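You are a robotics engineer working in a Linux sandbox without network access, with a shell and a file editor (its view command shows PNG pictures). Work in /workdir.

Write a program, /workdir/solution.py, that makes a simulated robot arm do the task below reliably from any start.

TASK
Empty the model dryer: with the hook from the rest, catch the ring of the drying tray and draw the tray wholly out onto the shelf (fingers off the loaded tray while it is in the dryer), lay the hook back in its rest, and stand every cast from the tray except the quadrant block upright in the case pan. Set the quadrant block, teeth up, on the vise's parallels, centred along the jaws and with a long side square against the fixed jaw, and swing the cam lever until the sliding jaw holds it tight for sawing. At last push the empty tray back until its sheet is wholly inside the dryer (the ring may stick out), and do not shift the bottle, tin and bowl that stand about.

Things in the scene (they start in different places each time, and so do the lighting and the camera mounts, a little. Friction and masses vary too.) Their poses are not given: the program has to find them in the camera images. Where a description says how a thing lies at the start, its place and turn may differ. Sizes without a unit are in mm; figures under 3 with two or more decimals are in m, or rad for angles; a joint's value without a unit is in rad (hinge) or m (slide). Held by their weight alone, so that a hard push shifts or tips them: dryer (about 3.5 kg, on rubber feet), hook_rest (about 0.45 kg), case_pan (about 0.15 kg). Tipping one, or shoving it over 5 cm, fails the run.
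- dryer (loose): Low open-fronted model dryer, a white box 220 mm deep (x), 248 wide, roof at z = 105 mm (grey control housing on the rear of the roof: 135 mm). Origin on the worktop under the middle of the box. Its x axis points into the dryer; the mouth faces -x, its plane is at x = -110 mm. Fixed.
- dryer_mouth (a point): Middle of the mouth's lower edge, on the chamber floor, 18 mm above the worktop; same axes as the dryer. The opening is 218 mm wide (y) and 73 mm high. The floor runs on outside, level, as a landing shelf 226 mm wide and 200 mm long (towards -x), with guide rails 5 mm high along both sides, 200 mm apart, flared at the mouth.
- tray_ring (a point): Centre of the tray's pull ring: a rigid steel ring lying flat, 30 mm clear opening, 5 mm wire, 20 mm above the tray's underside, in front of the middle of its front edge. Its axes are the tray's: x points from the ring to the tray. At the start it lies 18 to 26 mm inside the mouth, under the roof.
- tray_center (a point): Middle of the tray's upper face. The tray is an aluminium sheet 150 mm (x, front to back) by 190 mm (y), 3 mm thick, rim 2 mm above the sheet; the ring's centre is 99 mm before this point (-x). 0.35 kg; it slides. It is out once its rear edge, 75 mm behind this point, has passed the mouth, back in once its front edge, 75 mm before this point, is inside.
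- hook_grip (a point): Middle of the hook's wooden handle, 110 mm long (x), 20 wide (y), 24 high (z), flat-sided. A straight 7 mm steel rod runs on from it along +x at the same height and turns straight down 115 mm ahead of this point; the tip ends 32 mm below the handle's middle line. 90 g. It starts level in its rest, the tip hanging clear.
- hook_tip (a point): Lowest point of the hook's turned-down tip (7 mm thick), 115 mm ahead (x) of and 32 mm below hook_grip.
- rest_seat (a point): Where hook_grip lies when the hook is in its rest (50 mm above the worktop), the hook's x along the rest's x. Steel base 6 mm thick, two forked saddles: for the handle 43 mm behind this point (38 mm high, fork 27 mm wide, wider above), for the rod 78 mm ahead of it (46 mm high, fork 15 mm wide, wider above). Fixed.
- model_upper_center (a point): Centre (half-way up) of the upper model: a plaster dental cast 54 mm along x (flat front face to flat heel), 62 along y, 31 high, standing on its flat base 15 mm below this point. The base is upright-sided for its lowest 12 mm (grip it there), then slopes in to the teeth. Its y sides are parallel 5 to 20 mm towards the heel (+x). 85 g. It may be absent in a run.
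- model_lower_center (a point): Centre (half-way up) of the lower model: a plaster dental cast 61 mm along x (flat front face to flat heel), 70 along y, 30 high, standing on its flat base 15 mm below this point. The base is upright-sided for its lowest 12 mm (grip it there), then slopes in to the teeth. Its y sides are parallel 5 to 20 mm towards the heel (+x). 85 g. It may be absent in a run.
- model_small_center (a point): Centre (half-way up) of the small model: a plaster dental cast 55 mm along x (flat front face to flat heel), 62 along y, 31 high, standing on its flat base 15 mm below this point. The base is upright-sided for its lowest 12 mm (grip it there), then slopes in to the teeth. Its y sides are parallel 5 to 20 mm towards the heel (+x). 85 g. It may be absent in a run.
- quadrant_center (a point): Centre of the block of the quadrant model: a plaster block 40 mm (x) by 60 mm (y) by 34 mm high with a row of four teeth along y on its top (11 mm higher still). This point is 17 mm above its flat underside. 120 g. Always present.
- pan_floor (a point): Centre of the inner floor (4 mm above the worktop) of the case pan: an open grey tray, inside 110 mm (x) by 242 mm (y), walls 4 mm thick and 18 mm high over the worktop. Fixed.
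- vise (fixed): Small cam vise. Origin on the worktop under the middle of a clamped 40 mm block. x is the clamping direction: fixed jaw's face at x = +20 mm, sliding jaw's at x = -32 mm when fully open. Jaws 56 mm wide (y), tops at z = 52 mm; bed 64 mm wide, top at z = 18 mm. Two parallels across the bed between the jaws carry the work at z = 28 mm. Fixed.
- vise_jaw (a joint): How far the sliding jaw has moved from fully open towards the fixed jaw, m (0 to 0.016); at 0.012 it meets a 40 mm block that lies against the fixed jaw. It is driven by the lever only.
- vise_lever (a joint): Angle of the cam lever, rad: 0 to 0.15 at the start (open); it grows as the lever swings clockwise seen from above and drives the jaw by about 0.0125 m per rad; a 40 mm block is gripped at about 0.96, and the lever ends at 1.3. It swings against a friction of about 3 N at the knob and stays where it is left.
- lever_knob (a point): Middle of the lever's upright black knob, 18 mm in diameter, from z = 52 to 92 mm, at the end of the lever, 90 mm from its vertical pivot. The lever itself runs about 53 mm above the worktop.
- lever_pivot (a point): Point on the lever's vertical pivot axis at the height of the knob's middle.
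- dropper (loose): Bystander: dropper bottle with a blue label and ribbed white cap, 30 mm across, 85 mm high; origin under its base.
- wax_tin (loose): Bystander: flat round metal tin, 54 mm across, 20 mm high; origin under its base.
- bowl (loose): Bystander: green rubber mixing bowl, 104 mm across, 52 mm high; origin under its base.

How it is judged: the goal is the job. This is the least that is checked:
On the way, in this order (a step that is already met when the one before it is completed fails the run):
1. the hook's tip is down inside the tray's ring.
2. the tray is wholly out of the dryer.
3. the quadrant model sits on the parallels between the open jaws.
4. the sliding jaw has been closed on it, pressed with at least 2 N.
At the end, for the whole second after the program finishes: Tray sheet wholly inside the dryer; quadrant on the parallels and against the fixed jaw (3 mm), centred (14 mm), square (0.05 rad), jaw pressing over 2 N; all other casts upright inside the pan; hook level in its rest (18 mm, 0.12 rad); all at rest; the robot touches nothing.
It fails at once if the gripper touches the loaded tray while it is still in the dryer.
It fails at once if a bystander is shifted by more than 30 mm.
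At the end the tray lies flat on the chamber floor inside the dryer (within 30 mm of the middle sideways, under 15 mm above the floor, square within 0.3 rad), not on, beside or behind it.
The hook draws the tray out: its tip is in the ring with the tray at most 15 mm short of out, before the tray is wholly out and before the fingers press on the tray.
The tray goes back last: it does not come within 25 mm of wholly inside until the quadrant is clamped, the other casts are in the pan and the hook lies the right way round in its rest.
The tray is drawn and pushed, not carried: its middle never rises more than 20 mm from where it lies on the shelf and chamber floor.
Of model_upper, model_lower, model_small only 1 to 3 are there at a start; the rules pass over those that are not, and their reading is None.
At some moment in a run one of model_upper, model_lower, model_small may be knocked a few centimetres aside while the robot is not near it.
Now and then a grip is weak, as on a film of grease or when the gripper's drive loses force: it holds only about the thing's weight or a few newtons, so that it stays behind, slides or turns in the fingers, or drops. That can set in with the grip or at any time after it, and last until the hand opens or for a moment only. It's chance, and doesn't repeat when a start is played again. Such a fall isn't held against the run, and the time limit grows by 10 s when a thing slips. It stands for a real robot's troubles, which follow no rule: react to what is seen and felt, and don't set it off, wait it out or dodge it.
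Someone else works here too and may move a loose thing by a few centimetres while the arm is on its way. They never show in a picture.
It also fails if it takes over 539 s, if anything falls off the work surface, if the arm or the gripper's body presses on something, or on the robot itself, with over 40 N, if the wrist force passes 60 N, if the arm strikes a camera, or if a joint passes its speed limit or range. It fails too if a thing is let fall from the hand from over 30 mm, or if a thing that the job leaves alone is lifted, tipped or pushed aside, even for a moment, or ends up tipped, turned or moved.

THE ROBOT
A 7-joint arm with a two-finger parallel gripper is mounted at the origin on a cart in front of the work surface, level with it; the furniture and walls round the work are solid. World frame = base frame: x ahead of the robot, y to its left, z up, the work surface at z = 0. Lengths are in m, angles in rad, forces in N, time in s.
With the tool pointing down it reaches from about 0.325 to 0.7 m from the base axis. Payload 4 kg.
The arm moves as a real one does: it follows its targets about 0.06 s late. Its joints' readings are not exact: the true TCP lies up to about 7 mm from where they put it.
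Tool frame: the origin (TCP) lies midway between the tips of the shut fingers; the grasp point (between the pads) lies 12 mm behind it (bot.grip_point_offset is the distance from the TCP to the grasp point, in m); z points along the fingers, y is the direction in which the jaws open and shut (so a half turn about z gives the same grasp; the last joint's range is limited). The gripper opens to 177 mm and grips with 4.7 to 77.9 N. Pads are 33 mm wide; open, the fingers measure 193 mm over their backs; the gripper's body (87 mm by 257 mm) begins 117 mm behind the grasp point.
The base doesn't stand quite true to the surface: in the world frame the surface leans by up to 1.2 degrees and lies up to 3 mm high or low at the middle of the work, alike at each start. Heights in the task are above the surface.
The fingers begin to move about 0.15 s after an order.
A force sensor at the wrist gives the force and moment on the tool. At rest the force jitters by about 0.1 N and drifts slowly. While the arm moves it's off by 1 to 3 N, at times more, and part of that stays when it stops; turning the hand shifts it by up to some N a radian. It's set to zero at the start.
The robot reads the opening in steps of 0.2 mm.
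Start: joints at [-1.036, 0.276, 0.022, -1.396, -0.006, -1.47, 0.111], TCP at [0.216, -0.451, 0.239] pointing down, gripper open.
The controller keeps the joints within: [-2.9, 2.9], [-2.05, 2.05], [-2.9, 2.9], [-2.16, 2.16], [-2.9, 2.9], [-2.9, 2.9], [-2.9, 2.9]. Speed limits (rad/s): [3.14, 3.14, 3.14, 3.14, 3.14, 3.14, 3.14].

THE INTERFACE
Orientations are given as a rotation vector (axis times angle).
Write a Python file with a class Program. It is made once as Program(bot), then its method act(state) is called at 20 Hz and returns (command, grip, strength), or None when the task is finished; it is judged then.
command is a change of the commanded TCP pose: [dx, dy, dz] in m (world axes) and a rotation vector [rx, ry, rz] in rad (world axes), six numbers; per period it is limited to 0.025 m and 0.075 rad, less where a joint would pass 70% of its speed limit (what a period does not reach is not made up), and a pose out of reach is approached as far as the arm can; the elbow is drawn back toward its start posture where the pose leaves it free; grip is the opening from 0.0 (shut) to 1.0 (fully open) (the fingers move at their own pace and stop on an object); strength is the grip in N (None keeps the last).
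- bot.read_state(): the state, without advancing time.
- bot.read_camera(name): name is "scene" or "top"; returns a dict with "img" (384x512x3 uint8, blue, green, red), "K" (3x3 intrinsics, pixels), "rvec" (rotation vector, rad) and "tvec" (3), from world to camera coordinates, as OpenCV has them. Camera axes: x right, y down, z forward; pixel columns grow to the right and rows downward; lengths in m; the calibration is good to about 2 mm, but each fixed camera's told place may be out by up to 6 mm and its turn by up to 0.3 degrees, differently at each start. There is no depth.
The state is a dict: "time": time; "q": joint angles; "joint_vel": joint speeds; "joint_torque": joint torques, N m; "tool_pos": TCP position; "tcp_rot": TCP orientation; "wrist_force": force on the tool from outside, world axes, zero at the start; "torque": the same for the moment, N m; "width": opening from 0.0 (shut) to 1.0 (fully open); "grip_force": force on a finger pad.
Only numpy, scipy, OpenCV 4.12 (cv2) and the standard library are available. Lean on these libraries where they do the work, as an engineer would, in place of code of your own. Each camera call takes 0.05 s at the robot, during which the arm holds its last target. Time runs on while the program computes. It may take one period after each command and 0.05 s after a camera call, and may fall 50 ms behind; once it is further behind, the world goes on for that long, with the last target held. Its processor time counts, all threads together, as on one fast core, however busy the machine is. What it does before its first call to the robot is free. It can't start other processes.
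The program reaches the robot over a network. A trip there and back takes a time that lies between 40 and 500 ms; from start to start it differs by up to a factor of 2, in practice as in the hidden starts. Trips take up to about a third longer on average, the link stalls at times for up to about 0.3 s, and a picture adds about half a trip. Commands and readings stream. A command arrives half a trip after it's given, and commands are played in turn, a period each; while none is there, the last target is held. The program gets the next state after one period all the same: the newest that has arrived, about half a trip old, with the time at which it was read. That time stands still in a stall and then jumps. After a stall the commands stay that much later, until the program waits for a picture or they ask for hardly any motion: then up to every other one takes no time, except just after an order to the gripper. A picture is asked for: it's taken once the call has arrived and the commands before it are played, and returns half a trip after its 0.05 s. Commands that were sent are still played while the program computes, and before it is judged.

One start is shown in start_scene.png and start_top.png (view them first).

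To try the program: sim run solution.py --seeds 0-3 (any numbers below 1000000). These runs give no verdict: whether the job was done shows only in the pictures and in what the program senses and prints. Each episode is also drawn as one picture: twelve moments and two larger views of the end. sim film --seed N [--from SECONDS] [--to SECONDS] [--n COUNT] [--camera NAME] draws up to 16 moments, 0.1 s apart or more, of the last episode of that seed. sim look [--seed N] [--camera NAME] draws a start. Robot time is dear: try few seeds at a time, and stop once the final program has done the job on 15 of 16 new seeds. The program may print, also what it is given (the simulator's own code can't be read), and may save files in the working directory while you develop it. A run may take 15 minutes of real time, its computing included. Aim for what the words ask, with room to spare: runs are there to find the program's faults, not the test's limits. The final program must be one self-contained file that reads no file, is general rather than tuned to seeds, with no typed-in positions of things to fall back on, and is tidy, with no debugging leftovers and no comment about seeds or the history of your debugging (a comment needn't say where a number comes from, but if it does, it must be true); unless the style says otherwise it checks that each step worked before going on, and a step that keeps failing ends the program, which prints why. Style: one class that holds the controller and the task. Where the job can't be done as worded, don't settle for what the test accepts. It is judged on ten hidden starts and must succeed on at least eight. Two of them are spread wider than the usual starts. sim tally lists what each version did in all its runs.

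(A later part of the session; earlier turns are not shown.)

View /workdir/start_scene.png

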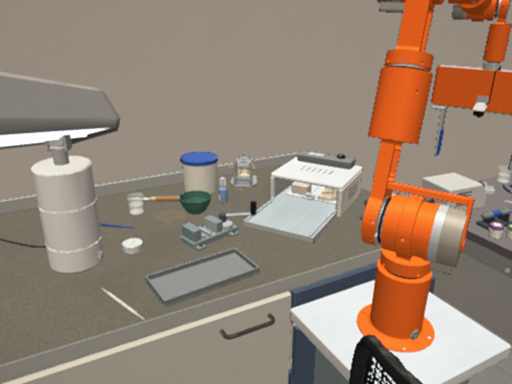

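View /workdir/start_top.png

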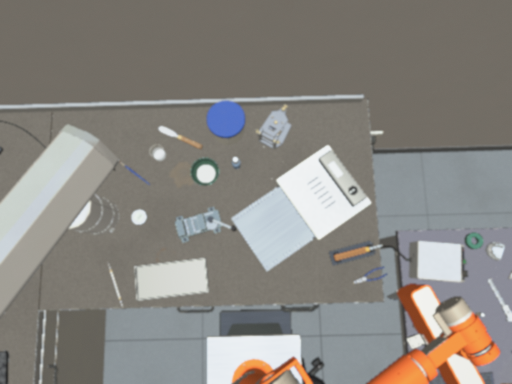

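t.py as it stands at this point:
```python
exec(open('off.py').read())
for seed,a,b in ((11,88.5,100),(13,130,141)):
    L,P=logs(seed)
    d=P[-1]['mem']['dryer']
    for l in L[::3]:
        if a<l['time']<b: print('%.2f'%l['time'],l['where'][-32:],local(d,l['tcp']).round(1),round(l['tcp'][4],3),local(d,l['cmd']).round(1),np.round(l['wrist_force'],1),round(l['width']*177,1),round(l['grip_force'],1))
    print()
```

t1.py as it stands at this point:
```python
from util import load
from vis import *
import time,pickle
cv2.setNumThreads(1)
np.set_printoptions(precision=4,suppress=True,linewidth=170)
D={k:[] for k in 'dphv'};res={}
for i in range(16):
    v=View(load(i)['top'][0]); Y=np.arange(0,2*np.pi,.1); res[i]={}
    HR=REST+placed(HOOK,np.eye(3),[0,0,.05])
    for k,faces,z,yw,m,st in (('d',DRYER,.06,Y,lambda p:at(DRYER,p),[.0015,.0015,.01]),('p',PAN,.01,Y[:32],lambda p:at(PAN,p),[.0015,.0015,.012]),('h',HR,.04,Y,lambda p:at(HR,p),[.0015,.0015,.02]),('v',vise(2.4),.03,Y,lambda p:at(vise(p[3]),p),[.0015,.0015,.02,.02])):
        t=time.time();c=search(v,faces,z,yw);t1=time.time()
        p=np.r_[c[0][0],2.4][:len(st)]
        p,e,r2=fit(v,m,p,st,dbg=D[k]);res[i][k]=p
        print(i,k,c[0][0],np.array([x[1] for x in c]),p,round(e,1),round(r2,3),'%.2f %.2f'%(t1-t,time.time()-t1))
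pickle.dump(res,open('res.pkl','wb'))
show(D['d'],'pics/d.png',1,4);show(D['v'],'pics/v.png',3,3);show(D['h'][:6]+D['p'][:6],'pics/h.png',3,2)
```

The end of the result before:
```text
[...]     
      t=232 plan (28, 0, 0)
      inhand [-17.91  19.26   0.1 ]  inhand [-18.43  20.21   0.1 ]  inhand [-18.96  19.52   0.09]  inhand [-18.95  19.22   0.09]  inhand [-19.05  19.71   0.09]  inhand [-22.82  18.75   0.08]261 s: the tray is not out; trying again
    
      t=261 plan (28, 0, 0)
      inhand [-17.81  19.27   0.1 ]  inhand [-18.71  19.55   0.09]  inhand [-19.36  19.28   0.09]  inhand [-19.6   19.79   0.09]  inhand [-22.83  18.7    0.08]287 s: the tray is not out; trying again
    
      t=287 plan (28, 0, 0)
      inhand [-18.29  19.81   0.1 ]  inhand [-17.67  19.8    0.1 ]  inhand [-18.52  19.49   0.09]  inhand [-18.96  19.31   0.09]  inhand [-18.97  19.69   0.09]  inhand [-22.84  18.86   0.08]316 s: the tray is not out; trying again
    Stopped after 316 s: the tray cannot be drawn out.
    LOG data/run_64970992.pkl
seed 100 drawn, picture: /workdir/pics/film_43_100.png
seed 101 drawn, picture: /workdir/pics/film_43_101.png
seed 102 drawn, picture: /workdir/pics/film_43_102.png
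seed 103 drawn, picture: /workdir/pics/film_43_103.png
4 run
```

```bash
cd /workdir && cat > t.py <<'E'
exec(open('off.py').read())
L,P=logs(103)
d=P[-1]['mem']['dryer']
for l in L[::5]:
    if 78<l['time']<140: print('%.2f'%l['time'],l['where'][-32:],local(d,l['tcp']).round(1),round(l['tcp'][4],3),np.round(axes(d).T@l['wrist_force'],1),round(l['width']*177,1),round(l['grip_force'],1))
ims=[]
for i,p in enumerate(P):
    if 70<p['time']<150:
        print(i,p['name'],round(p['time'],1),p['tag'][-40:])
        im=crop(vw(p),offset(d,-150,0,30),45 if p['name']=='scene' else 70,380); cv2.putText(im,'%d %.0f'%(i,p['time']),(5,20),0,.6,(0,255,255)); ims.append(im)
ims=ims[:16]
while len(ims)%4: ims.append(ims[0]*0)
cv2.imwrite('pics/d.png',np.vstack([np.hstack(ims[i:i+4]) for i in range(0,len(ims),4)]))
E
python3 t.py
```

View /workdir/pics/d.png

```text
78.42 _tray/_catch_ring/_travel/_glide [-216.5  -14.7  135.5] -0.0 [ 0.1  0.7 -1.8] 19.8 16.3
78.72 _tray/_catch_ring/_travel/_glide [-216.5  -14.7  135.5] -0.0 [ 0.   0.7 -1.6] 19.8 16.3
78.96 _tray/_catch_ring/_travel/_glide [-218.   -12.7  135.3] 0.002 [-0.3  0.  -1.2] 19.8 16.3
79.20 _tray/_catch_ring/_travel/_glide [-220.7   -6.9  134.7] 0.003 [ 1.6  0.5 -2.5] 19.8 16.3
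79.41 _tray/_catch_ring/_travel/_glide [-223.2   -1.5  134.9] 0.002 [ 0.6  1.  -3.3] 19.8 16.3
79.65 tray/_catch_ring/_travel/_settle [-225.4    2.5  135.1] 0.001 [ 0.6  0.9 -2.2] 19.8 16.3
79.93 tray/_catch_ring/_travel/_settle [-225.7    2.2  117.2] -0.002 [ 0.6  1.3 -1.8] 19.8 16.3
80.18 tray/_catch_ring/_travel/_settle [-226.2    1.2   73.5] -0.0 [-0.6  1.5 -3.6] 19.8 16.3
80.46 catch_ring/_travel/_settle/_wait [-225.6    0.1   69.2] -0.002 [ 0.1  0.7 -2. ] 19.8 16.3
80.62 _draw_tray/_catch_ring/_creep [-226.3   -0.3   68.6] -0.0 [ 0.3  0.4 -2.2] 19.8 16.3
80.97 _draw_tray/_catch_ring/_creep [-227.    -1.    67.9] 0.001 [ 0.1  1.  -1.8] 19.8 16.3
81.21 _draw_tray/_catch_ring/_creep [-226.4   -0.2   68.3] 0.0 [ 0.   0.7 -2.2] 19.8 16.3
81.42 _draw_tray/_catch_ring/_creep [-224.9    0.3   68.5] -0.0 [-0.3  0.4 -1.8] 19.8 16.3
81.62 _draw_tray/_catch_ring/_creep [-222.1    1.    68.5] -0.001 [-0.3  0.9 -1.8] 19.8 16.3
81.88 _draw_tray/_catch_ring/_creep [-218.6    0.6   68.5] -0.0 [ 0.1  0.7 -2.7] 19.8 16.3
82.17 _draw_tray/_catch_ring/_creep [-215.7    0.1   68.5] -0.0 [ 0.9  0.1 -2.5] 19.8 16.3
82.38 _draw_tray/_catch_ring/_creep [-213.     0.1   68.5] -0.0 [ 0.3  0.4 -1.4] 19.8 16.3
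82.72 _draw_tray/_catch_ring/_creep [-208.5    0.    68.5] -0.0 [ 0.5  1.  -2.6] 19.8 16.3
82.97 _draw_tray/_catch_ring/_creep [-205.6    0.    68.5] 0.0 [-0.4  0.7 -2.3] 19.8 16.3
83.14 _draw_tray/_catch_ring/_creep [-203.8   -0.    68.5] 0.0 [ 0.3  0.9 -1.9] 19.8 16.3
83.46 _draw_tray/_catch_ring/_creep [-199.7    0.    68.5] -0.0 [-0.4  0.5 -2. ] 19.8 16.3
83.72 _draw_tray/_catch_ring/_creep [-195.9   -0.    68.5] -0.0 [-0.1  0.8 -1.7] 19.8 16.3
83.97 _draw_tray/_catch_ring/_creep [-194.2    0.    68.5] 0.0 [-0.6  0.6 -2. ] 19.8 16.3
84.21 _draw_tray/_catch_ring/_creep [-190.6    0.    68.5] -0.0 [-0.   0.2 -2. ] 19.8 16.3
84.46 _draw_tray/_catch_ring/_creep [-186.9   -0.    68.5] 0.0 [-0.3  1.  -2. ] 19.8 16.3
84.67 _draw_tray/_catch_ring/_creep [-184.7    0.    68.5] 0.0 [ 0.3  0.9 -2.3] 19.8 16.3
84.93 _draw_tray/_catch_ring/_settle [-182.2   -0.1   68.5] -0.0 [ 0.1  0.7 -1.9] 19.8 16.3
85.19 w_tray/_catch_ring/_settle/_wait [-182.    -0.3   68.5] 0.0 [-0.2  0.8 -2. ] 19.8 16.3
85.44 _draw_tray/_catch_ring/_creep [-181.9   -0.4   68.5] -0.0 [-0.2  0.6 -1.9] 19.8 16.3
85.71 _draw_tray/_catch_ring/_creep [-182.1   -0.2   68.5] -0.0 [ 0.2  0.8 -2.1] 19.8 16.3
85.92 _draw_tray/_catch_ring/_creep [-182.4   -0.1   68. ] 0.001 [ 0.1  0.5 -2.2] 19.8 16.3
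86.22 _draw_tray/_catch_ring/_creep [-181.4    1.1   66.7] -0.001 [ 0.3  0.8 -1.8] 19.8 16.3
86.43 _draw_tray/_catch_ring/_creep [-182.1    0.4   64.6] -0.0 [-0.1  0.8 -2.3] 19.8 16.3
86.71 _draw_tray/_catch_ring/_creep [-182.2    0.1   63. ] -0.0 [-0.1  0.6 -1.9] 19.8 16.3
86.95 _draw_tray/_catch_ring/_creep [-182.3    0.    61.6] -0.0 [ 0.1  0.7 -2.1] 19.8 16.3
87.21 _draw_tray/_catch_ring/_creep [-182.3    0.    59.9] -0.0 [ 0.   0.6 -1.8] 19.8 16.3
87.42 _draw_tray/_catch_ring/_creep [-182.3    0.    58.4] 0.0 [ 0.4  0.2 -2.4] 19.8 16.3
87.71 _draw_tray/_catch_ring/_creep [-182.3    0.    56.6] 0.0 [-0.3  0.8 -1.8] 19.8 16.3
87.93 _draw_tray/_catch_ring/_creep [-182.3    0.    55.1] 0.0 [-0.   0.4 -2.1] 19.8 16.3
88.17 _draw_tray/_catch_ring/_creep [-182.3    0.    53.6] -0.0 [ 0.1  0.9 -1.7] 19.8 16.3
88.46 _draw_tray/_catch_ring/_creep [-182.3    0.    51.6] 0.0 [ 0.2  0.5 -1.8] 19.8 16.3
88.72 _draw_tray/_catch_ring/_creep [-182.3    0.    50. ] -0.0 [ 0.   0.6 -2. ] 19.8 16.3
88.93 _draw_tray/_catch_ring/_creep [-182.3    0.    48.6] 0.0 [ 0.6  0.4 -2.4] 19.8 16.3
89.97 _draw_tray/_pull/_creep [-182.4   -0.    47.5] 0.0 [ 0.3  0.3 -1.9] 19.8 16.3
90.22 _draw_tray/_pull/_creep [-182.3   -0.    47.5] 0.0 [ 0.1  0.3 -2. ] 19.8 16.3
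90.45 _draw_tray/_pull/_creep [-183.7   -0.2   46.7] 0.001 [-0.2  0.2 -2.2] 19.8 16.3
90.63 _draw_tray/_pull/_creep [-189.3   -0.4   45.8] 0.002 [ 0.3  0.7 -1.7] 19.8 16.3
90.97 _draw_tray/_pull/_creep [-197.6   -0.1   47.3] -0.0 [ 0.4  0.4 -1.7] 19.8 16.3
91.19 _draw_tray/_pull/_creep [-202.5   -0.    47.5] 0.0 [ 0.4  0.9 -2.6] 19.8 16.3
91.47 _draw_tray/_pull/_creep [-208.6    0.    47.5] 0.0 [ 0.3  0.7 -1.9] 19.8 16.3
91.72 _draw_tray/_pull/_creep [-215.5    0.1   47.5] 0.0 [ 0.   0.6 -1.6] 19.8 16.3
91.97 _draw_tray/_pull/_creep [-220.8    0.1   47.5] -0.0 [ 0.7  0.6 -2.2] 19.8 16.3
92.22 _draw_tray/_pull/_creep [-227.1    0.    47.5] -0.0 [-0.1  0.1 -1.6] 19.8 16.3
92.46 _draw_tray/_pull/_creep [-233.5    0.    47.5] -0.0 [ 0.5  0.5 -1.7] 19.8 16.3
92.70 _draw_tray/_pull/_creep [-239.3    0.    47.5] -0.0 [ 0.3  1.5 -1.6] 19.8 16.3
93.93 _draw_tray/_lay_hook_down/_creep [-244.4   -0.1   47.7] -0.0 [ 0.2  0.7 -1.9] 19.8 16.3
94.18 _draw_tray/_lay_hook_down/_creep [-244.4   -0.1   47.7] -0.0 [ 0.2  0.7 -1.9] 19.8 16.3
94.44 _draw_tray/_lay_hook_down/_creep [-244.5   -0.3   47.2] 0.0 [ 0.5  0.4 -2.1] 19.8 16.3
94.70 _draw_tray/_lay_hook_down/_creep [-243.9    0.6   45.8] -0.001 [ 0.4  0.2 -1.9] 19.8 16.3
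94.92 _draw_tray/_lay_hook_down/_creep [-243.7    1.1   44.7] -0.001 [ 0.   0.6 -1.4] 19.8 16.3
95.15 _draw_tray/_lay_hook_down/_creep [-244.1    0.4   42.9] -0.0 [-0.   0.7 -1.5] 19.8 16.3
95.36 _draw_tray/_lay_hook_down/_creep [-244.3    0.1   41.4] -0.0 [-0.5  0.4 -2. ] 19.8 16.3
95.67 _draw_tray/_lay_hook_down/_creep [-244.3    0.    39.8] -0.0 [-0.3  0.7 -2.1] 19.8 16.3
95.86 _draw_tray/_lay_hook_down/_creep [-244.3    0.    38.5] 0.0 [ 0.   0.6 -2.2] 19.8 16.3
96.16 _draw_tray/_lay_hook_down/_creep [-244.3    0.    36.7] -0.0 [-0.   0.4 -1.7] 19.8 16.3
96.41 _draw_tray/_lay_hook_down/_creep [-244.3    0.    35.2] -0.0 [ 0.3  0.5 -1.8] 19.8 16.3
96.70 _draw_tray/_lay_hook_down/_creep [-244.3    0.    33.4] -0.0 [ 0.4  1.2 -1.8] 19.8 16.3
96.93 _draw_tray/_lay_hook_down/_creep [-244.2    0.    32. ] -0.0 [0.2 0.8 0.5] 19.8 16.3
97.14 _draw_tray/_lay_hook_down/_creep [-244.2   -0.    30.6] -0.0 [-0.2  0.4  0.3] 19.8 16.3
97.44 _draw_tray/_lay_hook_down/_creep [-246.7   -3.    30.7] 0.009 [-0.3  0.2 -3.6] 19.8 16.3
97.71 _draw_tray/_lay_hook_down/_creep [-244.     0.    31.4] 0.026 [ 0.8  0.2 -2.1] 19.8 16.3
97.92 raw_tray/_lay_hook_down/_fingers [-243.8    0.    30.2] 0.045 [0.  0.2 0.4] 19.8 16.3
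98.17 raw_tray/_lay_hook_down/_fingers [-243.5    0.    29.8] 0.049 [-0.   0.3 -0.1] 19.8 16.3
98.42 raw_tray/_lay_hook_down/_fingers [-243.7    0.1   29.8] 0.049 [ 0.1  0.4 -0.5] 19.8 10.0
98.67 raw_tray/_lay_hook_down/_fingers [-243.8   -0.1   29.6] 0.05 [ 0.1  0.7 -1. ] 42.2 0.0
98.94 _tray/_look/_travel/_rise/_glide [-243.8   -0.1   29.6] 0.05 [ 0.   0.5 -1. ] 46.1 0.0
99.20 _tray/_look/_travel/_rise/_glide [-243.8   -0.1   29.6] 0.05 [-0.   0.5 -0.8] 46.1 0.0
99.45 _tray/_look/_travel/_rise/_glide [-245.4   -0.8   36.5] 0.055 [ 0.7  0.4 -1.7] 46.1 0.0
99.71 _draw_tray/_look/_travel/_glide [-245.8    1.1   76.6] 0.054 [ 0.8  2.1 -0.8] 46.1 0.0
99.94 _draw_tray/_look/_travel/_glide [-245.7    1.5  109. ] 0.053 [ 0.1 -0.8 -0.3] 46.1 0.0
100.19 _draw_tray/_look/_travel/_glide [-240.    -3.2  115.8] 0.051 [-0.8  0.7 -0.6] 46.1 0.0
100.44 _draw_tray/_look/_travel/_glide [-220.3  -20.   121.6] 0.048 [-3.   3.8 -0.4] 46.1 0.0
100.65 _draw_tray/_look/_travel/_glide [-182.7  -53.6  131.5] 0.038 [ 0.1  1.7 -4.3] 46.1 0.0
100.88 _draw_tray/_look/_travel/_glide [-139.  -108.4  144.1] 0.03 [ 2.  -0.2 -2.4] 46.1 0.0
101.18 _draw_tray/_look/_travel/_glide [ -89.1 -205.8  163.4] 0.018 [2.4 1.8 1.1] 46.1 0.0
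101.41 _draw_tray/_look/_travel/_glide [ -68.5 -281.9  177.3] 0.01 [ 1.  -0.5 -3.7] 46.1 0.0
101.71 _draw_tray/_look/_travel/_settle [ -61.4 -370.1  192.5] 0.001 [-1.  -0.  -0.8] 46.1 0.0
101.90 _draw_tray/_look/_travel/_settle [ -63.6 -407.7  198.7] -0.002 [ 0.6 -0.4  0.2] 46.1 0.0
102.15 _draw_tray/_look/_travel/_settle [ -65.3 -423.   200.2] -0.001 [ 0.4  0.9 -0.9] 46.1 0.0
102.41 tray/_look/_travel/_settle/_wait [ -63.5 -420.6  200.4] -0.001 [ 0.5  0.1 -0.8] 46.1 0.0
106.16 _hook/_grasp_hook/_travel/_glide [ -65.2 -421.8  200. ] -0.0 [ 0.   0.6 -1.1] 46.1 0.0
106.43 _hook/_grasp_hook/_travel/_glide [ -65.2 -421.8  200. ] -0.0 [ 0.1  0.6 -1.1] 46.1 0.0
106.68 _hook/_grasp_hook/_travel/_glide [ -64.7 -415.9  198.6] -0.005 [-0.3 -1.4 -0.8] 46.1 0.0
106.85 _hook/_grasp_hook/_travel/_glide [ -61.7 -387.2  194.7] -0.017 [ 0.8 -0.6 -1.7] 46.1 0.0
107.20 _hook/_grasp_hook/_travel/_glide [ -66.3 -293.   181.1] -0.059 [-0.3  2.6  1.5] 46.1 0.0
107.42 _hook/_grasp_hook/_travel/_glide [ -84.6 -216.8  169.8] -0.093 [-1.6  1.8 -3.4] 46.1 0.0
107.67 _hook/_grasp_hook/_travel/_glide [-118.4 -138.7  157.3] -0.134 [ 2.8  0.3 -2.3] 46.1 0.0
107.88 _hook/_grasp_hook/_travel/_glide [-157.2  -79.3  146.8] -0.168 [-1.4  0.3 -0.4] 46.1 0.0
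108.20 _hook/_grasp_hook/_travel/_glide [-211.3  -20.9  134.9] -0.206 [-0.8  2.5 -0.5] 46.1 0.0
108.43 _hook/_grasp_hook/_travel/_glide [-233.4   -1.5  131.4] -0.222 [-0.3  0.9  0. ] 46.1 0.0
108.69 hook/_grasp_hook/_travel/_settle [-234.     0.8  108.7] -0.225 [-1.2  0.9  0.7] 46.1 0.0
108.87 hook/_grasp_hook/_travel/_settle [-234.3   -0.1   68. ] -0.224 [-0.1  1.  -3.1] 46.1 0.0
109.18 grasp_hook/_travel/_settle/_wait [-233.8   -1.5   49.5] -0.225 [ 0.3  0.2 -0.9] 46.1 0.0
109.45 y/_fetch_hook/_grasp_hook/_creep [-233.9   -0.8   49.4] -0.224 [-0.   0.4 -1. ] 46.1 0.0
109.69 y/_fetch_hook/_grasp_hook/_creep [-233.8   -0.3   49.4] -0.224 [ 0.  -0.  -1.1] 46.1 0.0
109.94 y/_fetch_hook/_grasp_hook/_creep [-233.7   -0.1   49.1] -0.224 [ 0.1 -0.  -0.8] 46.1 0.0
110.17 y/_fetch_hook/_grasp_hook/_creep [-233.8   -0.2   48.2] -0.224 [ 0.2  0.3 -0.7] 46.1 0.0
110.42 y/_fetch_hook/_grasp_hook/_creep [-233.8   -0.1   46.2] -0.224 [-0.   0.6 -1. ] 46.1 0.0
110.66 y/_fetch_hook/_grasp_hook/_creep [-233.8   -0.2   44.2] -0.224 [ 0.7  0.7 -0.8] 46.1 0.0
110.93 y/_fetch_hook/_grasp_hook/_creep [-233.7    0.    43. ] -0.224 [ 0.1  0.3 -0.7] 46.1 0.0
111.14 y/_fetch_hook/_grasp_hook/_creep [-233.7    0.1   41.6] -0.224 [ 0.2  0.8 -1.2] 46.1 0.0
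111.44 y/_fetch_hook/_grasp_hook/_creep [-233.6    0.3   39.3] -0.224 [ 0.5  0.3 -1.3] 46.1 0.0
111.69 y/_fetch_hook/_grasp_hook/_creep [-233.7    0.    37.9] -0.224 [ 0.3  0.4 -0.9] 46.1 0.0
111.94 y/_fetch_hook/_grasp_hook/_creep [-233.7   -0.1   36.5] -0.224 [ 0.   0.3 -0.6] 46.1 0.0
112.17 y/_fetch_hook/_grasp_hook/_creep [-233.6    0.3   34.7] -0.224 [-0.2  0.5 -0.2] 46.1 0.0
112.44 y/_fetch_hook/_grasp_hook/_creep [-233.5    0.5   33.1] -0.224 [ 0.1 -0.1 -1. ] 46.1 0.0
112.69 y/_fetch_hook/_grasp_hook/_creep [-233.4    0.6   31.7] -0.224 [ 0.1  0.3 -0.9] 46.1 0.0
112.94 y/_fetch_hook/_grasp_hook/_creep [-233.6    0.2   29.7] -0.224 [-0.4  0.9 -0.9] 46.1 0.0
113.18 y/_fetch_hook/_grasp_hook/_creep [-233.7   -0.1   28. ] -0.224 [ 0.2  0.9 -1.2] 46.1 0.0
113.41 y/_fetch_hook/_grasp_hook/_creep [-233.7   -0.    26.8] -0.224 [-0.2  0.6 -0.4] 46.1 0.0
113.62 y/_fetch_hook/_grasp_hook/_creep [-233.8   -0.1   25.4] -0.224 [ 0.5  0.4 -1.2] 46.1 0.0
113.92 y/_fetch_hook/_grasp_hook/_creep [-233.8   -0.2   22.9] -0.223 [ 0.1  0.5 -1.1] 46.1 0.0
114.20 y/_fetch_hook/_grasp_hook/_creep [-233.7    0.    21.7] -0.224 [-0.3  0.2 -0.7] 46.1 0.2
114.37 _hook/_grasp_hook/_grip/_fingers [-233.5    0.2   21.1] -0.224 [-1.8 -0.8  6.9] 46.1 3.9
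114.67 ay/_fetch_hook/_grasp_hook/_grip [-233.3    0.3   20.6] -0.225 [-8.2 -4.4 27.3] 45.9 14.0
114.95 ay/_fetch_hook/_grasp_hook/_grip [-233.3    0.3   20.4] -0.225 [-9.4 -5.1 33. ] 45.9 16.9
115.20 ay/_fetch_hook/_grasp_hook/_grip [-233.5    2.    21.2] -0.225 [0.9 3.2 4.4] 39.3 2.4
115.42 /_lift_hook/_travel/_rise/_glide [-233.7    0.9   21.4] -0.224 [1.2 2.3 0.2] 19.6 60.7
115.65 /_lift_hook/_travel/_rise/_glide [-234.1   -0.2   21.4] -0.223 [ 0.4  2.  -0.2] 19.6 60.0
115.92 /_lift_hook/_travel/_rise/_glide [-234.    -0.5   21.5] -0.223 [ 0.   1.6 -1. ] 19.6 59.9
116.20 /_lift_hook/_travel/_rise/_glide [-234.7   -3.3   28.2] -0.22 [ 1.9  0.9 -2.6] 19.6 59.9
116.42 p_hook/_lift_hook/_travel/_glide [-233.6   -2.8   58. ] -0.222 [-0.8  1.6 -2.2] 19.6 59.9
116.67 p_hook/_lift_hook/_travel/_glide [-233.5   -2.6  100.1] -0.223 [-0.7  0.1 -2.3] 19.6 59.9
116.92 p_hook/_lift_hook/_travel/_glide [-233.9   -1.7  130.8] -0.223 [ 1.   1.5 -0.4] 19.6 59.9
117.18 p_hook/_lift_hook/_travel/_glide [-233.8   -0.5  136.9] -0.209 [-0.4  0.2 -2.7] 19.6 59.9
117.44 p_hook/_lift_hook/_travel/_glide [-228.8   -4.2  136.9] -0.141 [ 1.5  1.4 -1.5] 19.6 59.9
117.61 _hook/_lift_hook/_travel/_settle [-224.2   -7.8  136.8] -0.086 [ 0.8  0.9 -0.7] 19.6 59.9
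117.93 _hook/_lift_hook/_travel/_settle [-216.3  -13.   136.9] -0.005 [-0.6 -0.5 -2.2] 19.6 59.9
118.20 _hook/_lift_hook/_travel/_settle [-216.1  -13.7  136.4] 0.002 [ 0.3  0.3 -2.3] 19.6 59.9
118.45 _hook/_lift_hook/_travel/_settle [-216.9  -13.6  134.9] 0.0 [ 0.1  0.5 -1.5] 19.6 59.9
118.67 _lift_hook/_travel/_settle/_wait [-216.7  -14.6  135.2] -0.0 [ 0.3  0.3 -2. ] 19.6 59.9
121.72 _tray/_catch_ring/_travel/_glide [-216.6  -14.9  135.5] -0.0 [ 0.2  0.5 -1.7] 19.6 59.9
121.93 _tray/_catch_ring/_travel/_glide [-216.6  -14.9  135.5] 0.0 [ 0.1  0.6 -1.8] 19.6 59.9
122.20 _tray/_catch_ring/_travel/_glide [-217.1  -14.4  135.5] -0.004 [-0.2  0.9 -2.3] 19.6 59.9
122.43 _tray/_catch_ring/_travel/_glide [-219.7  -10.6  135.6] -0.023 [ 1.3 -0.4 -2.3] 19.6 59.9
122.70 _tray/_catch_ring/_travel/_glide [-223.3   -5.8  135.8] -0.052 [-0.8  0.7 -2.5] 19.6 59.9
122.91 _tray/_catch_ring/_travel/_glide [-226.5   -2.9  136. ] -0.072 [-0.2  0.4 -2.8] 19.6 59.9
123.16 tray/_catch_ring/_travel/_settle [-227.8   -0.5  134.5] -0.082 [-0.1 -0.2 -0.1] 19.6 59.9
123.38 tray/_catch_ring/_travel/_settle [-228.7    0.8   98. ] -0.082 [-1.3  0.1 -2.2] 19.6 59.9
123.70 catch_ring/_travel/_settle/_wait [-228.3    0.1   64.2] -0.082 [ 0.1  0.8 -1.4] 19.6 59.9
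123.91 _draw_tray/_catch_ring/_creep [-227.9   -0.7   63.5] -0.083 [ 0.4  0.9 -1.8] 19.6 59.9
124.21 _draw_tray/_catch_ring/_settle [-228.6   -1.2   62.7] -0.081 [-0.4  0.6 -1.8] 19.6 59.9
124.44 w_tray/_catch_ring/_settle/_wait [-228.2   -0.4   63.1] -0.081 [-0.3  0.8 -2.1] 19.6 59.9
124.71 _draw_tray/_catch_ring/_creep [-228.1   -0.1   63.3] -0.082 [-0.6  0.8 -2. ] 19.6 59.9
124.94 _draw_tray/_catch_ring/_creep [-228.     0.1   63.3] -0.082 [-0.4  0.8 -1.7] 19.6 59.9
125.17 _draw_tray/_catch_ring/_creep [-227.9    0.1   63.1] -0.082 [-0.5  0.6 -1.9] 19.6 59.9
125.42 _draw_tray/_catch_ring/_creep [-227.4    1.1   61.9] -0.083 [-0.2  0.5 -1.6] 19.6 59.9
125.69 _draw_tray/_catch_ring/_creep [-227.5    1.    60.1] -0.083 [ 0.4  0.7 -1.9] 19.6 59.9
125.92 _draw_tray/_catch_ring/_creep [-227.8    0.3   58.7] -0.082 [-0.1  0.2 -1.8] 19.6 59.9
126.21 _draw_tray/_catch_ring/_creep [-228.     0.1   57.3] -0.082 [-0.2  0.5 -1.7] 19.6 59.9
126.46 _draw_tray/_catch_ring/_creep [-228.     0.    55.6] -0.082 [ 0.5  0.6 -2.4] 19.6 59.9
126.70 _draw_tray/_catch_ring/_creep [-228.    0.   54.] -0.082 [ 0.4 -0.  -1.6] 19.6 59.9
126.97 _draw_tray/_catch_ring/_creep [-228.     0.    52.3] -0.082 [ 0.   0.4 -1.6] 19.6 59.9
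127.21 _draw_tray/_catch_ring/_creep [-228.     0.    50.8] -0.082 [ 0.3  0.5 -1.7] 19.6 59.9
127.47 _draw_tray/_catch_ring/_creep [-228.     0.    49.2] -0.082 [-0.7  0.5 -1.8] 19.6 59.9
127.71 _draw_tray/_catch_ring/_creep [-228.     0.    47.6] -0.082 [-0.4 -0.2 -2. ] 19.6 59.9
127.93 _draw_tray/_catch_ring/_creep [-228.    0.   46.] -0.082 [-0.   0.1 -2.3] 19.6 59.9
128.18 _draw_tray/_catch_ring/_creep [-228.     0.    44.6] -0.082 [-0.1  0.2 -1.8] 19.6 59.9
128.40 _draw_tray/_catch_ring/_creep [-228.     0.    43.1] -0.082 [ 0.   0.5 -2. ] 19.6 59.9
129.40 _draw_tray/_pull/_creep [-228.2   -0.2   42.2] -0.082 [-0.1  0.6 -1.7] 19.6 59.9
129.65 _draw_tray/_pull/_creep [-228.2   -0.2   42.2] -0.081 [-0.2  0.6 -1.7] 19.6 59.9
129.93 _draw_tray/_pull/_creep [-234.6   -0.    40.9] -0.08 [ 0.4  0.4 -1.7] 19.6 59.9
130.17 _draw_tray/_pull/_creep [-240.8    0.2   41.8] -0.08 [-0.5 -0.6 -2. ] 19.6 59.9
131.24 _draw_tray/_pull/_creep [-241.4   -0.1   42.3] -0.082 [ 0.1  0.3 -1.6] 19.6 59.9
131.48 _draw_tray/_pull/_creep [-241.5   -0.    42.3] -0.082 [ 1.1 -0.  -1.8] 19.6 59.9
131.74 _draw_tray/_pull/_creep [-248.7    0.4   42.4] -0.082 [ 0.1  0.7 -2.4] 19.6 59.9
132.00 _draw_tray/_pull/_creep [-255.5    0.1   42.4] -0.082 [ 0.8  0.3 -2.2] 19.6 59.9
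132.22 _draw_tray/_pull/_creep [-259.6   -0.1   42.4] -0.082 [ 0.7  0.8 -2. ] 19.6 59.9
132.48 _draw_tray/_pull/_creep [-266.9    0.2   42.3] -0.082 [-0.3  0.4 -1.8] 19.6 59.9
132.73 _draw_tray/_pull/_creep [-273.4    0.    42.3] -0.082 [-0.3  0.4 -1.8] 19.6 59.9
132.95 _draw_tray/_pull/_creep [-278.     0.    42.3] -0.082 [ 0.3  0.6 -1.5] 19.6 59.9
133.23 _draw_tray/_pull/_creep [-285.6    0.    42.3] -0.082 [-0.1  0.3 -2.3] 19.6 59.9
133.46 _draw_tray/_pull/_creep [-290.7    0.    42.3] -0.082 [ 0.6  0.6 -1.7] 19.6 59.9
134.57 _draw_tray/_pull/_creep [-296.3   -0.2   42.5] -0.082 [ 0.1  0.6 -2.4] 19.6 59.9
134.78 _draw_tray/_pull/_creep [-296.4   -0.2   42.5] -0.082 [ 0.2  0.4 -2.3] 19.6 59.9
135.03 _draw_tray/_pull/_creep [-296.4   -0.2   42.5] -0.082 [ 0.3  0.4 -2.2] 19.6 59.9
135.22 _draw_tray/_pull/_creep [-300.5    1.3   41.9] -0.081 [ 0.9  1.2 -2.8] 19.6 59.9
135.57 _draw_tray/_pull/_creep [-310.1    0.2   42.1] -0.081 [ 0.2  0.8 -2.4] 19.6 59.9
135.78 _draw_tray/_pull/_creep [-313.7    0.1   42.3] -0.082 [ 0.6  0.5 -2. ] 19.6 59.9
136.06 _draw_tray/_pull/_creep [-319.8    0.1   42.3] -0.082 [-0.2  0.8 -2.2] 19.6 59.9
136.32 _draw_tray/_pull/_creep [-326.7    0.    42.3] -0.082 [ 0.6  0.2 -2. ] 19.6 59.9
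136.57 _draw_tray/_pull/_creep [-333.     0.    42.4] -0.082 [ 0.5 -0.3 -1.9] 19.6 59.9
136.81 _draw_tray/_pull/_creep [-339.5    0.    42.3] -0.082 [-0.6  0.1 -2.4] 19.6 59.9
137.06 _draw_tray/_pull/_creep [-346.2    0.    42.3] -0.082 [ 0.4  0.5 -1.6] 19.6 59.9
138.09 _draw_tray/_pull/_creep [-351.2   -0.4   42.5] -0.082 [-0.2  0.7 -1.6] 19.6 59.9
138.39 _draw_tray/_pull/_creep [-351.4   -0.4   42.4] -0.082 [-0.2  0.7 -2. ] 19.6 59.9
138.63 _draw_tray/_pull/_creep [-352.    -0.1   42.4] -0.082 [ 0.4  1.1 -1.8] 19.6 59.9
138.88 _draw_tray/_pull/_creep [-358.8    1.1   41.8] -0.081 [ 0.7  0.5 -1.8] 19.6 59.9
139.07 _draw_tray/_pull/_creep [-364.3    0.5   42. ] -0.081 [-0.6  0.3 -2. ] 19.6 59.9
139.31 _draw_tray/_pull/_creep [-369.3    0.3   42.3] -0.081 [-0.   0.6 -1.7] 19.6 59.9
139.62 _draw_tray/_pull/_creep [-377.5    0.2   42.3] -0.082 [ 0.3  0.9 -2.1] 19.6 59.9
139.88 _draw_tray/_pull/_creep [-384.1    0.3   42.3] -0.082 [ 0.3  0.1 -2.4] 19.6 59.9
3 scene 75.6 hook/_see_hook_in_hand/_see_hook_in_hand
4 top 75.6 _job/_draw_tray
5 scene 89.0 pull/_see_hook_in_hand/_see_hook_in_hand
6 scene 92.9 pull/_see_hook_in_hand/_see_hook_in_hand
7 top 102.5 _job/_draw_tray/_look
8 scene 102.5 _job/_draw_tray/_look
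9 scene 118.8 hook/_see_hook_in_hand/_see_hook_in_hand
10 top 118.8 _job/_draw_tray
11 scene 128.4 pull/_see_hook_in_hand/_see_hook_in_hand
12 scene 130.2 pull/_see_hook_in_hand/_see_hook_in_hand
13 scene 133.7 pull/_see_hook_in_hand/_see_hook_in_hand
14 scene 137.2 pull/_see_hook_in_hand/_see_hook_in_hand
15 scene 141.2 pull/_see_hook_in_hand/_see_hook_in_hand
16 top 141.2 _job/_draw_tray
17 scene 146.8 hook/_see_hook_in_hand/_see_hook_in_hand
18 top 146.8 _job/_draw_tray
```

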